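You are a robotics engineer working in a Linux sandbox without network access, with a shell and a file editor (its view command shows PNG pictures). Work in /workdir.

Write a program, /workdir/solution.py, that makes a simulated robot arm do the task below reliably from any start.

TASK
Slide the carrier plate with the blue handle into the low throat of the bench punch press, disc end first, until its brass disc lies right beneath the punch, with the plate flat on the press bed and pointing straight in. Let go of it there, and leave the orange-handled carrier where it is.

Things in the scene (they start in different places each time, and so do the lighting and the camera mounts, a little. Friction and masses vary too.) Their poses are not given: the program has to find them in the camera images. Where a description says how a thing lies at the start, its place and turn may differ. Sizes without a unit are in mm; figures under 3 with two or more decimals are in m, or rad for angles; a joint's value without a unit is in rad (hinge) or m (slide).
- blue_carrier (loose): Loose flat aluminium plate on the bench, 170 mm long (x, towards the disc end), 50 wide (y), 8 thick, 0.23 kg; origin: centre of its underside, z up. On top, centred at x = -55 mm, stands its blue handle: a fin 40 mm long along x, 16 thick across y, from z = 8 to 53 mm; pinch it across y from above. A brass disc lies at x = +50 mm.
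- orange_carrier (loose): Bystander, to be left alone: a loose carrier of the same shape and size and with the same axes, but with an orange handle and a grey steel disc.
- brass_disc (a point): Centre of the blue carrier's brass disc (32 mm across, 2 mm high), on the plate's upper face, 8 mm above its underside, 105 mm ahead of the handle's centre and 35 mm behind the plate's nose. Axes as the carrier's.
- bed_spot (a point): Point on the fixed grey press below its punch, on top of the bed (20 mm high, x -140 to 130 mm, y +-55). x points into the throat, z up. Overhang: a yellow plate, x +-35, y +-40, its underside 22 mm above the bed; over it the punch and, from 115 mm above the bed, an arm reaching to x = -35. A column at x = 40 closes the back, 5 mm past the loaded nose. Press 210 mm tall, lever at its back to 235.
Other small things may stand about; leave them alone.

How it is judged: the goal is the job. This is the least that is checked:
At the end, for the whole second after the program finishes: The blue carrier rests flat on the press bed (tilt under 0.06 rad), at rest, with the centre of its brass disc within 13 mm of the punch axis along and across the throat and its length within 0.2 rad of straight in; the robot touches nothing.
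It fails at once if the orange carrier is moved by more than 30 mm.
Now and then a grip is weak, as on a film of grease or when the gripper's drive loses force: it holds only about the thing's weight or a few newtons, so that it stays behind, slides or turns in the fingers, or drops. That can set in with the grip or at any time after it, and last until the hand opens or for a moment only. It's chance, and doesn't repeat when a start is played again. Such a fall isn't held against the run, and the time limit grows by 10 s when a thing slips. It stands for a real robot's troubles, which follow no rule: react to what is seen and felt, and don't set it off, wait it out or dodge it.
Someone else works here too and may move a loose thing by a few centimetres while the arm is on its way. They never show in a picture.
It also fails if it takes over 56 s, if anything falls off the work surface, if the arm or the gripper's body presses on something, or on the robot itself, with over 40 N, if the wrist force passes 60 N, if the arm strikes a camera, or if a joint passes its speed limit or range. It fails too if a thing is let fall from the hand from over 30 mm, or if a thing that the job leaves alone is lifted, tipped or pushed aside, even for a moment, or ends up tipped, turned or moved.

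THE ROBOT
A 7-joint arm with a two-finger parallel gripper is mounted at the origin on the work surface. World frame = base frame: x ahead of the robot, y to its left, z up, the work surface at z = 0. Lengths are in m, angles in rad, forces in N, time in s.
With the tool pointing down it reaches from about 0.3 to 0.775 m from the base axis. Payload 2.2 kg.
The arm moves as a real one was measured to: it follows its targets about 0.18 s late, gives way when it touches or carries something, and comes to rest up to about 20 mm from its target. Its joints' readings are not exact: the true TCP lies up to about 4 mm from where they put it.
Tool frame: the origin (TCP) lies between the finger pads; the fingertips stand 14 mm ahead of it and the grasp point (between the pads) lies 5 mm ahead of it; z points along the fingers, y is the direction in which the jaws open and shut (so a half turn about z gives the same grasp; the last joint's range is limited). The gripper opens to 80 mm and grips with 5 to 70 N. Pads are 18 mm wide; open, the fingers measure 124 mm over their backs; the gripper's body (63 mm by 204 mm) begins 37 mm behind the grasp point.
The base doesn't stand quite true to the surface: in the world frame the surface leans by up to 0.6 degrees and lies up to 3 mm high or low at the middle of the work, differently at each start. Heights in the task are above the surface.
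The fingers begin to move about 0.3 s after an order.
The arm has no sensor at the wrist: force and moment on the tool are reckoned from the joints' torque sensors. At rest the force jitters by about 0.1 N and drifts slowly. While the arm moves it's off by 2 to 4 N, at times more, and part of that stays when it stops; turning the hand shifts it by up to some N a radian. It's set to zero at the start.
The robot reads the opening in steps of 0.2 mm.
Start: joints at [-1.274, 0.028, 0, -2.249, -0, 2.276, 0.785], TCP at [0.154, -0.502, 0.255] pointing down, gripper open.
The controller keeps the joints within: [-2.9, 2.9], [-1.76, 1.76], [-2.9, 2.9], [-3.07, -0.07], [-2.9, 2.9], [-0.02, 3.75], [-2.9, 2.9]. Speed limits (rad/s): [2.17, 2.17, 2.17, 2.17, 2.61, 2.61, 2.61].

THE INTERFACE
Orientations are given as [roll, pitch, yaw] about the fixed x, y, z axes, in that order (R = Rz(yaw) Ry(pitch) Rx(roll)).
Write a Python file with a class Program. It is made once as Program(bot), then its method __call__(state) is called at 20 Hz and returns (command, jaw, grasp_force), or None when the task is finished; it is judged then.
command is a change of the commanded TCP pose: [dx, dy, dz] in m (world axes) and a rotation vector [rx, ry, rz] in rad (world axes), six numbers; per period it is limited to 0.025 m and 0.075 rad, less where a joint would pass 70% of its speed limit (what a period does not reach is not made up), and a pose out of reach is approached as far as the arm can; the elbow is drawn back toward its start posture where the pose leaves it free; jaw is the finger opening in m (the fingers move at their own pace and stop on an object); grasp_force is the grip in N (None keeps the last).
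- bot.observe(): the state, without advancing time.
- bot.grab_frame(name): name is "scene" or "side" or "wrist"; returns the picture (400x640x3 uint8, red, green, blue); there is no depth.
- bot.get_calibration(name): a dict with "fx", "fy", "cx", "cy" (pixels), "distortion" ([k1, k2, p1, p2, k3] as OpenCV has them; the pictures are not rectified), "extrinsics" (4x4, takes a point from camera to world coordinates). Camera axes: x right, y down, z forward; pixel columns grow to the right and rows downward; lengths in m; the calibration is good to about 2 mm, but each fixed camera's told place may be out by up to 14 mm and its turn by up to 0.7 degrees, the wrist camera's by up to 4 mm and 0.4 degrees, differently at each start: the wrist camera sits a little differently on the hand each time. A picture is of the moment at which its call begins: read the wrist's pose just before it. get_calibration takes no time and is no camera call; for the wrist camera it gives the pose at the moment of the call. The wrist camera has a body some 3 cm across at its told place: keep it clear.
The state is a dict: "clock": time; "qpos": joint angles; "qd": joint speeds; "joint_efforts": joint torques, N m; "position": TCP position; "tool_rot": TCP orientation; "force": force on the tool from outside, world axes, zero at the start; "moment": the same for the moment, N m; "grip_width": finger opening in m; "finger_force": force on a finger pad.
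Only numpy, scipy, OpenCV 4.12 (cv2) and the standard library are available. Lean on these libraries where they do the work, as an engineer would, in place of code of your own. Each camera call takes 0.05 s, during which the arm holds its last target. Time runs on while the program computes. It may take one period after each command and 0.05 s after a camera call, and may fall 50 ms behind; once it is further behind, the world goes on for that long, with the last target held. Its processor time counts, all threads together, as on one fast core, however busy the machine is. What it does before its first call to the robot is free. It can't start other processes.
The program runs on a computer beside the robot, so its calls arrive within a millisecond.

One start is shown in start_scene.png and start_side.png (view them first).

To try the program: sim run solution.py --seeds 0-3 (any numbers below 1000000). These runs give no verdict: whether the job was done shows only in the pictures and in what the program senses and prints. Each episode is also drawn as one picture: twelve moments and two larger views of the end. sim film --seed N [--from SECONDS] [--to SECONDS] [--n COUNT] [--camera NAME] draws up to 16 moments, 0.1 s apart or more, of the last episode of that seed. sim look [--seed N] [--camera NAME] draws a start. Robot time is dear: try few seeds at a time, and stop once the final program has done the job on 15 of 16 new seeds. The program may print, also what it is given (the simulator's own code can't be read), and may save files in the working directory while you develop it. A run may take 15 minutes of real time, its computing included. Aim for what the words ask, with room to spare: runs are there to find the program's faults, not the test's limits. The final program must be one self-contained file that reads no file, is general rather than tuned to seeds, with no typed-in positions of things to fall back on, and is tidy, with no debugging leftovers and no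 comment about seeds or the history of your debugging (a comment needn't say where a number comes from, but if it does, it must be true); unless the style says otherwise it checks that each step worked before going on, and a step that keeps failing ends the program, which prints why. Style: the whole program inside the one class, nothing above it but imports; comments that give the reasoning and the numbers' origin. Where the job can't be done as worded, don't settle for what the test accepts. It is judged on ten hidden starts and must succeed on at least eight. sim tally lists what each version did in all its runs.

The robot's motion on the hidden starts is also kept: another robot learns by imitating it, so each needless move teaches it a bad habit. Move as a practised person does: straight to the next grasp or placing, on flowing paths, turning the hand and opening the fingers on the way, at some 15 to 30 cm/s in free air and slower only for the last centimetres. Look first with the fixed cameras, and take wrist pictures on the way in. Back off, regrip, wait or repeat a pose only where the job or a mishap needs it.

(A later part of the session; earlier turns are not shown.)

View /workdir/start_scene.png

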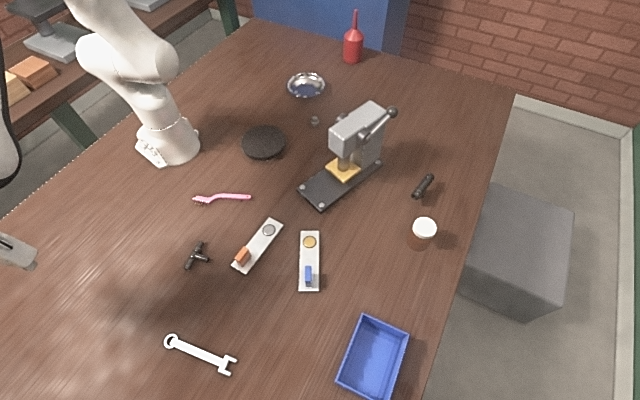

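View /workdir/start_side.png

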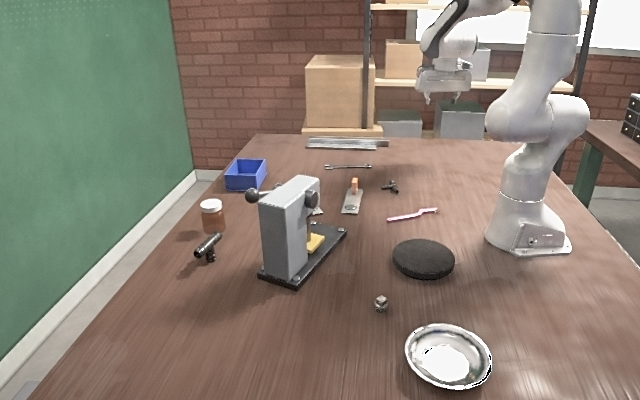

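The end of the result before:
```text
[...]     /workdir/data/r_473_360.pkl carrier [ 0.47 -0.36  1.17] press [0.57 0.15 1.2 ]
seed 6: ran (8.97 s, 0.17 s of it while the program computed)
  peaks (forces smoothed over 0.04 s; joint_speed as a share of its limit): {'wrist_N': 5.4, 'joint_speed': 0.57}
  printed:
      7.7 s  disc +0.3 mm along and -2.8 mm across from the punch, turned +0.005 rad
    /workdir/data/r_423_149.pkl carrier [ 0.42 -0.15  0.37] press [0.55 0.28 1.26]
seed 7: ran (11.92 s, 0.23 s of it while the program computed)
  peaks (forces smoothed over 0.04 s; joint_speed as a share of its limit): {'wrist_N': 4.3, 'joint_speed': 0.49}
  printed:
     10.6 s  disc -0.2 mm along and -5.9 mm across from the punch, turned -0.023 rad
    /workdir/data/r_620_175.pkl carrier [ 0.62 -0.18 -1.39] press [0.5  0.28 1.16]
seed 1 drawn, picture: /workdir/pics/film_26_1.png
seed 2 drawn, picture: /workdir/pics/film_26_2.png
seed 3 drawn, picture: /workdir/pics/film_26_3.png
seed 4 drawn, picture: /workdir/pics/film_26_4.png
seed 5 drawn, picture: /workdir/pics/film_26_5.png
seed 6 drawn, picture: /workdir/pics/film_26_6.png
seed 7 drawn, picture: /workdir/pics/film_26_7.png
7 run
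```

```bash
cd /workdir; python3 show.py 587_81 lfp 1.5 6.5; python3 show.py 620_175 l 6.5 11
```

View /workdir/m.png

```text
1.55 grasp [ 407 -256  195    0  -12  227] aim [180 174  -7   0  -8  29] err [-52 -39  19   1   2  -7] bias [ 2 -2  0 -1  0 -2] F [ 0 -2  0] 56 0 [0.24 0.04 2.28 1.  ]
1.70 grasp [ 436 -228  185    0  -13  232] aim [151 146  -7   0  -7  24] err [-52 -38  16   0   2  -7] bias [ 4 -4  1 -1 -1 -2] F [-3 -1  0] 56 0 [0.27 0.04 2.3  1.04]
1.90 grasp [ 477 -192  167    0  -15  238] aim [115  92  -6   0  -5  16] err [-53 -40  22  -1   2  -8] bias [ 5 -5  1  0  0 -2] F [-1 -1  0] 56 0 [0.3  0.04 2.3  1.09]
2.05 grasp [ 508 -167  155    0  -16  242] aim [83 66 -8  0 -4 11] err [-57 -42  25  -1   3  -8] bias [ 7 -3 -1  0 -1 -1] F [-1 -3  0] 56 0 [0.31 0.03 2.3  1.12]
2.25 grasp [ 548 -134  140    0  -18  248] aim [45 37 -7  0 -2  6] err [-53 -40  22  -1   3  -7] bias [ 8 -3 -3  0 -1 -1] F [-3  1  1] 56 0 [ 0.32 -0.02  2.3   1.18]
2.45 grasp [ 584 -115  128    0  -19  251] aim [ 25  11 -10   0  -1   2] err [-46 -23  14  -1   2  -5] bias [ 8 -5 -1  1 -2 -1] F [ 0  0 -1] 56 0 [ 0.32 -0.05  2.28  1.23]
2.65 grasp [ 605 -106   91    0  -20  253] aim [  4   2 -29   0   0   0] err [-30  -9  37  -1   1  -2] bias [ 9 -6  1  1 -1 -2] F [1 0 0] 56 0 [ 0.32 -0.08  2.23  1.25]
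2.90 grasp [ 608 -104   52    0  -20  253] aim [  0   1 -14   0   0   0] err [-7 -5 48 -1  0 -1] bias [11 -4 -7  2 -1 -1] F [1 1 1] 56 0 [ 0.29 -0.1   2.22  1.26]
3.05 grasp [ 608 -103   42    0  -20  253] aim [ 0  0 -4  0  0  0] err [-2 -4 25  0 -2  0] bias [11 -2 -9  1  0 -1] F [ 0 -1  0] 56 0 [ 0.27 -0.11  2.24  1.26]
3.25 grasp [ 608 -101   39    0  -20  253] aim [ 0  0 -1  0  0  0] err [ 1 -2 -9  0 -2  0] bias [10 -3  4  1  1 -1] F [ 1 -1  0] 56 0 [ 0.24 -0.11  2.29  1.26]
3.40 grasp [ 608 -101   38    0  -20  253] aim [0 0 0 0 0 0] err [  2  -1 -11   0  -1   0] bias [ 8 -3  9  1  1 -2] F [2 0 0] 56 0 [ 0.23 -0.11  2.3   1.26]
3.55 grasp [ 608 -101   38    0  -20  253] aim [0 0 0 0 0 0] err [ 6 -3 -3  0  1  0] bias [ 5 -1  7  1  0 -2] F [ 1 -1  0] 50 0 [ 0.23 -0.11  2.3   1.26]
3.70 grasp [ 608 -101   38    0  -20  253] aim [0 0 0 0 0 0] err [ 9 -4  2  0  1  0] bias [ 1  1  3  1 -1 -2] F [ 2 -1  1] 35 0 [ 0.22 -0.11  2.3   1.26]
3.85 grasp [ 608 -101   38    0  -20  253] aim [0 0 0 0 0 0] err [ 7 -3  0  1  1  0] bias [-1  1  3  1 -1 -1] F [ 2 -1  2] 20 0 [ 0.21 -0.1   2.3   1.26]
4.00 grasp [ 608 -101   56    0  -20  253] aim [ 0  0 42  0  0  0] err [  5  -2 -19   1   1  -1] bias [-1  1  4  0 -1 -1] F [ 2 -1  4] 16 60 [ 0.2  -0.09  2.3   1.26]
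4.15 grasp [ 608 -101   80    0  -20  253] aim [ 0  0 18  0  0  0] err [  5  -1 -42   1   0  -1] bias [-3  2  6  0 -1  0] F [ 2 -2 -2] 16 60 [ 0.2  -0.08  2.3   1.26]
4.30 grasp [ 608 -101   93    0  -20  253] aim [0 0 5 0 0 0] err [  5  -1 -38   1   0  -2] bias [-4  1 13  0 -1  0] F [ 2  0 -1] 22 0 [ 0.2  -0.07  2.27  1.26]
4.50 grasp [ 607 -101   86    0  -20  252] aim [ -1   0 -46   0   0  -1] err [ 7 -1  7  1  1  0] bias [-7  2 10  0 -1  1] F [2 2 0] 41 0 [ 0.19 -0.05  2.22  1.25]
4.65 grasp [ 607 -101   66    0  -20  252] aim [  0   0 -27   0   0   0] err [ 4 -1 39  1  1  1] bias [-7  2  1  0 -2  1] F [3 1 3] 54 0 [ 0.19 -0.04  2.21  1.24]
4.85 grasp [ 606 -101   45    0  -20  251] aim [ 0  0 -7  0  0  0] err [-6  1 35  1 -1  0] bias [ 0  1 -4 -1 -1  1] F [2 1 2] 56 0 [ 0.17 -0.03  2.24  1.24]
5.05 grasp [ 606 -101   39    0  -20  251] aim [ 0  0 -1  0  0  0] err [-9  1  6  1 -1 -1] bias [ 4  1  2 -1  0  1] F [ 1  1 -1] 56 0 [ 0.16 -0.03  2.31  1.24]
5.25 grasp [ 606 -100   38    0  -20  252] aim [0 0 0 0 0 0] err [-7 -1 -5  1 -1 -1] bias [ 7  0  7 -1  0  1] F [ 0  0 -1] 56 0 [ 0.15 -0.02  2.33  1.24]
5.40 grasp [607 -99  39   0 -20 252] aim [0 0 0 0 0 0] err [ 0 -1  0  0  1 -1] bias [ 4  1  5 -1 -1  1] F [-1  0  0] 56 0 [ 0.15 -0.02  2.33  1.23]
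5.55 grasp [607 -99  39   0 -20 252] aim [0 0 0 0 0 0] err [2 0 1 0 1 0] bias [ 2  1  3 -1 -1  1] F [-2  0  0] 56 0 [ 0.14 -0.02  2.33  1.23]
5.70 grasp [607 -99  39   0 -20 252] aim [0 0 0 0 0 0] err [1 0 1 0 1 0] bias [ 2  1  3 -1 -2  1] F [-1  0  1] 50 0 [ 0.14 -0.01  2.32  1.23]
5.85 grasp [607 -99  39   0 -20 252] aim [0 0 0 0 0 0] err [1 0 0 0 1 0] bias [ 2  1  3 -1 -2  1] F [-1  0  1] 35 0 [ 0.13 -0.01  2.32  1.22]
6.00 grasp [607 -99  39   0 -20 252] aim [0 0 0 0 0 0] err [ 0 -1  0  0  0  0] bias [ 2  1  4 -1 -2  1] F [-1  1  1] 20 0 [ 0.13 -0.    2.32  1.22]
6.20 carry [607 -99  70   0 -20 252] aim [ 0  0 44  0  0  0] err [  0   0 -31   0   0   0] bias [ 2  1  3 -1 -2  1] F [0 0 1] 16 60 [ 0.13 -0.    2.32  1.22]
6.40 carry [599 -93 102   0 -20 244] aim [-137  117   12    0    0 -135] err [  8  -6 -52   0   0   7] bias [ 2  1 11 -1 -1  2] F [ 0  0 -4] 16 60 [0.12 0.01 2.29 1.22]
1 1.85 grasp car [ 591.3 -100.3   37.2    0.     0.   253.5] q0.66 [ -30.5 -225.5 -153.2    3.4   11.8   25. ]
2 2.10 grasp car [592.6 -96.7  34.9   0.    0.1 253.8] q0.72 [ -38.9 -164.7 -139.2    3.7   13.7   18.4]
3 2.35 grasp car [ 608.7 -104.5   36.    -0.     0.1  253.5] q0.70 [ -54.6  -98.4 -109.2    2.4   15.6   10.2]
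4 2.60 grasp car [ 608.4 -103.8   38.     0.1    0.   253.7] q0.51 [-42.1 -37.  -87.3   1.8  18.7   4. ]
4 2.60 grasp car [ 608.4 -104.1   39.6    0.    -0.   253.6] q0.48 [-41.9 -36.8 -85.7   1.7  18.7   4. ]
4 2.60 grasp car [ 608.7 -104.4   39.8   -0.     0.   -60.4] q0.16 [ -42.4  -36.8  -85.5   -1.7  -18.7 -310.1]
4 2.60 grasp car [ 608.7 -104.4   39.8   -0.     0.   -60.5] q0.16 [ -42.4  -36.8  -85.5   -1.7  -18.7 -310.1]
5 2.85 grasp car [ 607.7 -102.9   37.5    0.1    0.   253.4] q0.75 [-18.4  -9.7 -68.6   1.3  19.9   1. ]
6 3.10 grasp car [ 608.  -101.1   38.1   -0.1    0.1  253.3] q0.58 [ -1.4  -5.  -16.9  -0.1  21.9   0. ]
7 4.45 grasp car [ 606.4 -100.8   39.3    0.1    0.1  251.3] q0.65 [ -1.7   3.1 -45.3  -0.5  19.6  -0.7]
8 4.70 grasp car [ 605.7 -101.5   38.     0.2    0.1  251.3] q0.74 [-11.3   0.7 -63.6  -0.8  19.9  -0.8]
9 4.95 grasp car [ 606.3 -100.4   38.     0.1   -0.   251.3] q0.68 [-11.4  -4.5 -22.1  -1.   20.9   0.1]
10 5.20 grasp car [606.5 -99.3  38.5   0.1  -0.  251.6] q0.70 [-5.2 -5.8  6.4 -0.3 20.8  0.8]
11 6.05 grasp car [ 605.4 -100.3   38.7    0.1   -0.   250.1] q0.69 [ 0.8  1.4  0.1 -0.1 19.6 -1.4]
12 6.30 carry car [605.2 -99.9  40.8   0.3  -0.4 250.2] q0.65 [ 0.8  1.3  0.  -0.1 19.6 -1.4]
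12 6.30 carry car [605.1 -99.9  40.6   0.3  -0.6 250.2] q0.69 [ 0.9  1.3 -0.2 -0.1 19.3 -1.4]
6.62 carry [457 -46 116   0 -20 281] aim [ -89  133    0    0    0 -163] err [ 16 -23   0   0   0  28] bias [-8  3 12  0  0 -3] F [ 0 -1  1] 16 59 [-0.08  0.    2.36  0.7 ]
6.83 carry [445 -28 116   0 -20 259] aim [ -68  117    0    0    0 -141] err [ 12 -22   3   1  -1  27] bias [-6  3 10 -1  1 -2] F [ 0  0 -1] 16 59 [-0.08  0.07  2.37  0.89]
7.03 carry [436 -10 116   0 -20 238] aim [ -50  101    0    0    0 -119] err [ 11 -24   1   1   0  26] bias [-6  3 10 -1  1 -2] F [-1  0 -1] 16 59 [-0.07  0.14  2.41  1.08]
7.22 carry [428   8 116   0 -20 216] aim [-36  84   0   0   0 -98] err [  9 -24  -1   1   0  27] bias [-5  3 11 -1  0 -2] F [-1  0  0] 16 59 [-0.06  0.21  2.46  1.27]
7.38 carry [422  22 116   0 -21 200] aim [-25  70   0   0   0 -82] err [  8 -23   0   1   0  28] bias [-5  4 11 -1  0 -3] F [-1  0  0] 16 59 [-0.05  0.25  2.49  1.4 ]
7.58 carry [421  44 115   0 -21 178] aim [ -1  60   0   0   0 -61] err [  2 -25   2   1   1  27] bias [-5  3 10 -2  0 -2] F [ 0 -1 -1] 16 59 [-0.02  0.33  2.55  1.6 ]
7.78 carry [421  65 115   0 -21 157] aim [  1  39   0   0   0 -39] err [ -1 -27   1   0   1  26] bias [-4  3 10 -2  0 -2] F [ 1 -1 -1] 16 59 [0.   0.4  2.62 1.81]
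7.97 carry [423  85 115   0 -21 137] aim [  1  18   0   0   0 -19] err [ -3 -25   0   0   1  25] bias [-3  2 10 -2 -1 -2] F [ 0 -2 -1] 16 59 [0.03 0.46 2.69 2.02]
8.12 carry [424  97 110   0 -21 126] aim [  2  10 -14   0   0  -8] err [ -4 -20   5   0   1  21] bias [-3  3 10 -2 -1 -3] F [-1 -3 -3] 16 59 [0.05 0.49 2.74 2.19]
8.32 carry [426 106  86   0 -21 119] aim [  0   1 -21   0   0  -1] err [ -5 -12  30   0   1  11] bias [-2  2  8 -1 -1 -3] F [ 0 -5 -1] 16 59 [0.07 0.52 2.8  2.37]
8.53 slide [427 111  68   0 -21 117] aim [33 75 -3  0  0  0] err [-8 -7 35 -1 -1  3] bias [ 2  3  0 -1 -1 -3] F [ 1 -4  1] 16 59 [0.1  0.61 2.88 2.42]
8.72 slide [437 133  65   0 -21 117] aim [24 54 -1  0  0  1] err [-21 -26  11   0   1  -1] bias [ 8  4 -2 -1 -1 -2] F [ 0 -4 -1] 16 59 [0.13 0.66 2.95 2.42]
8.88 slide [444 150  64   0 -21 118] aim [17 38 -1  0  0  0] err [-19 -32  -1   0   1  -1] bias [10  7  3 -1 -2 -2] F [-1 -5 -1] 16 59 [0.14 0.66 2.96 2.43]
9.07 slide [454 172  63   0 -21 117] aim [ 7 16  0  0  0  0] err [-10 -29   2  -1  -1  -1] bias [ 6  8  2 -1 -1 -2] F [ 0 -2 -2] 16 59 [0.14 0.65 2.96 2.48]
9.28 slide [459 185  62   0 -21 117] aim [1 2 0 0 0 0] err [ -9 -14   3  -1  -1   0] bias [ 7  4  1  0 -1 -1] F [-1 -3 -2] 16 59 [0.13 0.59 2.96 2.58]
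9.47 slide [459 187  62   0 -21 117] aim [0 0 0 0 0 0] err [-5 -1  1 -1  0  0] bias [ 9  3  1  0 -1 -2] F [-2 -3  0] 16 59 [0.12 0.55 2.96 2.64]
9.62 relea [459 187  62   0 -21 117] aim [0 0 0 0 0 0] err [ 0 -1  1 -1  0  0] bias [ 9  3  1  0 -1 -2] F [-3 -1  1] 16 59 [0.11 0.55 2.96 2.64]
9.78 relea [459 187  62   0 -21 117] aim [0 0 0 0 0 0] err [ 2 -1  1 -1  0  0] bias [ 9  3  1  0 -1 -2] F [-3 -2  1] 16 59 [0.11 0.54 2.95 2.65]
9.93 relea [459 187  62   0 -21 117] aim [0 0 0 0 0 0] err [ 2 -1  1 -1  0  0] bias [ 9  3  1  0 -1 -2] F [-3 -2  1] 22 0 [0.11 0.54 2.95 2.65]
10.07 relea [454 176  80   0 -21 117] aim [-3 -7 42  0  0  0] err [  8  11 -17  -1   0   0] bias [ 6  5  1  0 -1 -1] F [-3 -2  1] 36 0 [0.11 0.53 2.95 2.65]
10.22 relea [452 171 105   0 -21 117] aim [-1 -2 18  0  0  0] err [ 10  15 -40  -1   0   0] bias [ 4  4  2  1 -1 -1] F [-2 -1 -1] 51 0 [0.11 0.53 2.95 2.65]
10.38 relea [452 169 117   0 -21 117] aim [ 0 -1  5  0  0  0] err [ 12  12 -39   0   0   0] bias [-2 -2 10  0 -1 -1] F [-1 -2 -2] 56 0 [0.09 0.5  2.9  2.67]
10.53 relea [451 169 121   0 -21 117] aim [0 0 2 0 0 0] err [ 12   6 -18   0  -1   0] bias [-7 -3 13  0  0 -1] F [ 1 -1 -1] 56 0 [0.07 0.47 2.85 2.69]
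```

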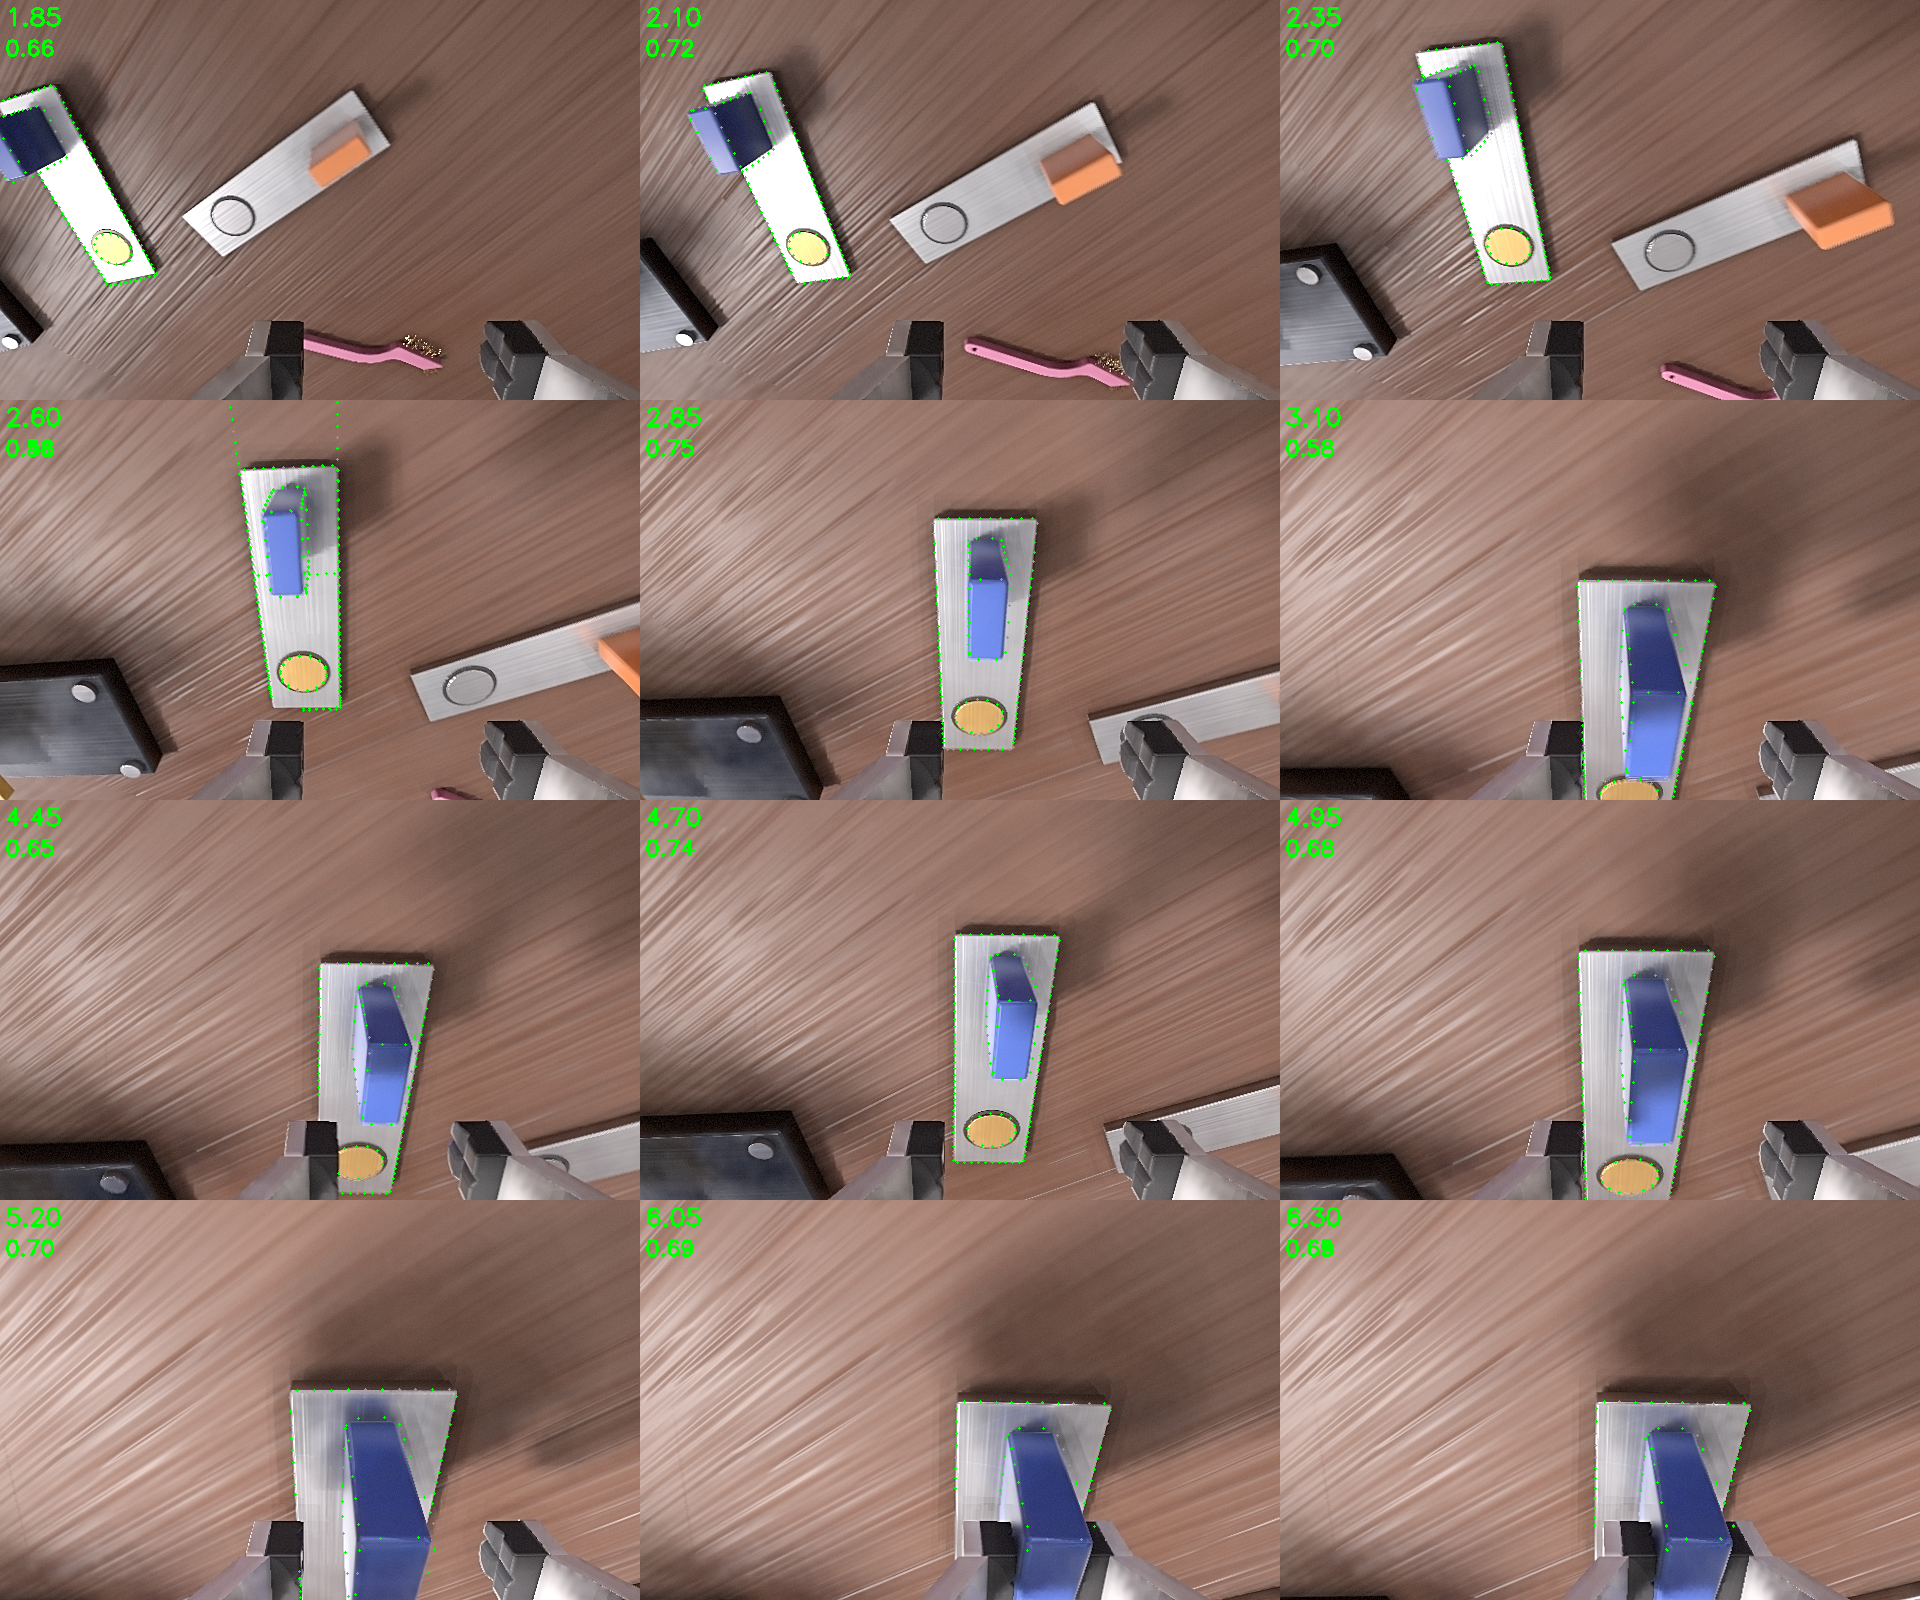

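```bash
cd /workdir; cat > fitarm.py <<'E'
import pickle,glob,numpy as np
from scipy.optimize import least_squares
np.set_printoptions(precision=3,suppress=True,linewidth=200)
D=[]
for f in glob.glob('data/r_*.pkl'):
    log,_,_=pickle.load(open(f,'rb'));log=[l for l in log if l[1] in('grasp','carry')]
    t=np.array([l[0]['clock'] for l in log]);U=np.array([l[3]+l[5] for l in log]);Y=np.array([l[4] for l in log]);car=np.array([l[0]['grip_width']<.02 for l in log])
    D.append((t,U,Y,car))
def sim(p,t,u,y0):
    d,w,z,f=p;tt=np.arange(t[0],t[-1]+.01,.01);uz=np.r_[u[0],u][np.searchsorted(t,tt+1e-6)];ud=np.interp(tt-d,tt,uz);x=y0;v=0;X=[]
    for a in ud:
        X.append(x);v+=.01*(w*w*(a-x)-2*z*w*v);v=np.sign(v)*max(abs(v)-.01*w*w*abs(f),0);x+=.01*v
    return np.interp(t,tt,X)
if __name__=='__main__':
 for ax in (0,1,2,5):
    def res(p):
        R=[]
        for t,U,Y,car in D:
            e=Y[:,ax]-sim(p,t,U[:,ax],Y[0,ax]);A=np.c_[t*0+1,t,car];R.append(e-A@np.linalg.lstsq(A,e,rcond=None)[0])
        return np.concatenate(R)
    r=least_squares(res,[.1,12,.8,.003],x_scale=[.1,10,1,.003],diff_step=.01);print(ax,r.x,np.std(r.fun)*1000)
E
python3 fitarm.py; python3 - <<'E'
import pickle,numpy as np
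np.set_printoptions(precision=1,suppress=True,linewidth=200)
log,_,_=pickle.load(open('/workdir/data/r_587_81.pkl','rb'))
for st,ph,aim,ref,m,b,j in log:
    if 2.4<st['clock']<4.05: print('%.2f'%st['clock'],(ref[:3]*1000),(ref+b)[:3]*1000,m[:3]*1000,st['force'])
E
```

```text
0 [ 0.107 13.974  0.765  0.007] 4.071268166288437
1 [0.07  7.18  0.481 0.001] 2.995348230029092
2 [ 0.141 11.183  0.606  0.001] 2.3096387407701306
5 [ 0.086 16.156  1.142  0.018] 9.562127967210635
2.45 [ 583.7 -115.2  127.5] [ 592.  -119.8  126.1] [ 537.8 -138.   141.9] [ 0.5  0.3 -1.1]
2.50 [ 590.5 -112.3  119.8] [ 599.  -117.2  118.9] [ 547.2 -130.2  137.5] [-0.3 -0.  -2.8]
2.55 [ 596.3 -109.8  110.7] [ 604.8 -115.   110.3] [ 556.1 -124.1  134. ] [-1.3  1.  -2.9]
2.65 [ 604.5 -106.3   91. ] [ 613.6 -112.1   91.6] [ 574.8 -115.1  128.3] [ 0.5 -0.   0.2]
2.75 [ 607.3 -105.1   70.8] [ 616.5 -111.    70. ] [ 589.8 -110.2  119.5] [2.4 0.8 1.9]
2.80 [ 607.8 -104.9   63.7] [ 617.5 -110.4   60.4] [ 594.4 -109.   114.4] [1.3 0.7 2.1]
2.90 [ 607.7 -103.5   51.7] [ 618.6 -107.5   44.3] [ 600.8 -108.8   99.9] [0.6 1.1 1.3]
2.95 [ 607.7 -103.3   46.9] [ 618.9 -106.2   37.4] [ 602.9 -108.8   89.4] [ 0.9  0.5 -0.4]
3.00 [ 607.7 -103.2   43.8] [ 619.2 -105.5   33.5] [ 604.5 -108.3   78.1] [ 0.9 -0.3  0.3]
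3.05 [ 607.7 -103.1   41.7] [ 619.  -105.1   32.6] [ 605.9 -107.6   66.5] [ 0.4 -1.2  0.3]
3.15 [ 607.9 -101.8   39.3] [ 618.4 -103.9   35.2] [ 607.9 -105.3   44.4] [ 1.9 -0.4 -0.1]
3.20 [ 607.9 -101.5   38.9] [ 617.8 -104.    38.9] [ 608.4 -104.1   35.7] [ 1.  -0.6 -0.2]
3.25 [ 608.  -101.4   38.6] [ 617.5 -104.3   42.3] [ 608.6 -103.1   29.5] [ 1.4 -0.7 -0.3]
3.30 [ 608.  -101.3   38.5] [ 617.2 -104.6   45. ] [ 608.9 -102.4   26.2] [ 1.4 -0.8  0.1]
3.35 [ 608.  -101.2   38.4] [ 616.9 -104.5   46.8] [ 609.3 -102.1   25.5] [ 1.2 -0.9  0.8]
3.40 [ 608.  -101.2   38.3] [ 616.3 -104.3   47.3] [ 610.3 -102.1   26.8] [ 1.8 -0.3 -0.1]
3.45 [ 608.  -101.2   38.2] [ 615.3 -103.9   47.1] [ 611.7 -102.6   29.2] [ 1.4 -0.1 -0.9]
3.50 [ 608.  -101.2   38.2] [ 614.1 -103.3   46.3] [ 613.1 -103.3   32.2] [ 1.4 -1.3 -0.4]
3.55 [ 608.  -101.1   38.2] [ 612.8 -102.5   45. ] [ 614.4 -104.1   35.2] [ 1.2 -1.  -0. ]
3.60 [ 608.  -101.1   38.1] [ 611.4 -101.7   43.5] [ 615.5 -104.9   37.7] [ 1.9 -1.   1. ]
3.65 [ 608.  -101.1   38.1] [ 610.1 -100.9   42.2] [ 616.3 -105.4   39.5] [ 1.6 -0.9  0.7]
3.70 [ 608.  -101.1   38.1] [ 609.  -100.3   41.3] [ 616.6 -105.4   40.2] [ 1.5 -1.   0.7]
3.75 [ 608.  -101.1   38.1] [ 608.1 -100.    40.9] [ 616.5 -105.1   40. ] [ 1.4 -1.   0.7]
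3.80 [ 608.  -101.1   38.1] [607.5 -99.8  40.9] [ 615.7 -104.6   39.2] [ 1.8 -1.1  1.8]
3.85 [ 608.  -101.1   38.1] [607.3 -99.8  41.3] [ 614.6 -103.9   38.2] [ 1.9 -0.7  2.3]
3.90 [ 608.  -101.1   41.1] [ 607.3 -100.    44.8] [ 613.4 -103.2   37.2] [-0.6 -3.8 27. ]
3.95 [ 608.  -101.1   47.1] [607.1 -99.9  51.1] [ 613.2 -103.1   37.2] [ 3.2 -1.6  6.1]
4.00 [ 608.  -101.1   56.1] [606.7 -99.8  60.2] [ 613.2 -103.1   37.3] [ 2.5 -1.4  3.6]
```

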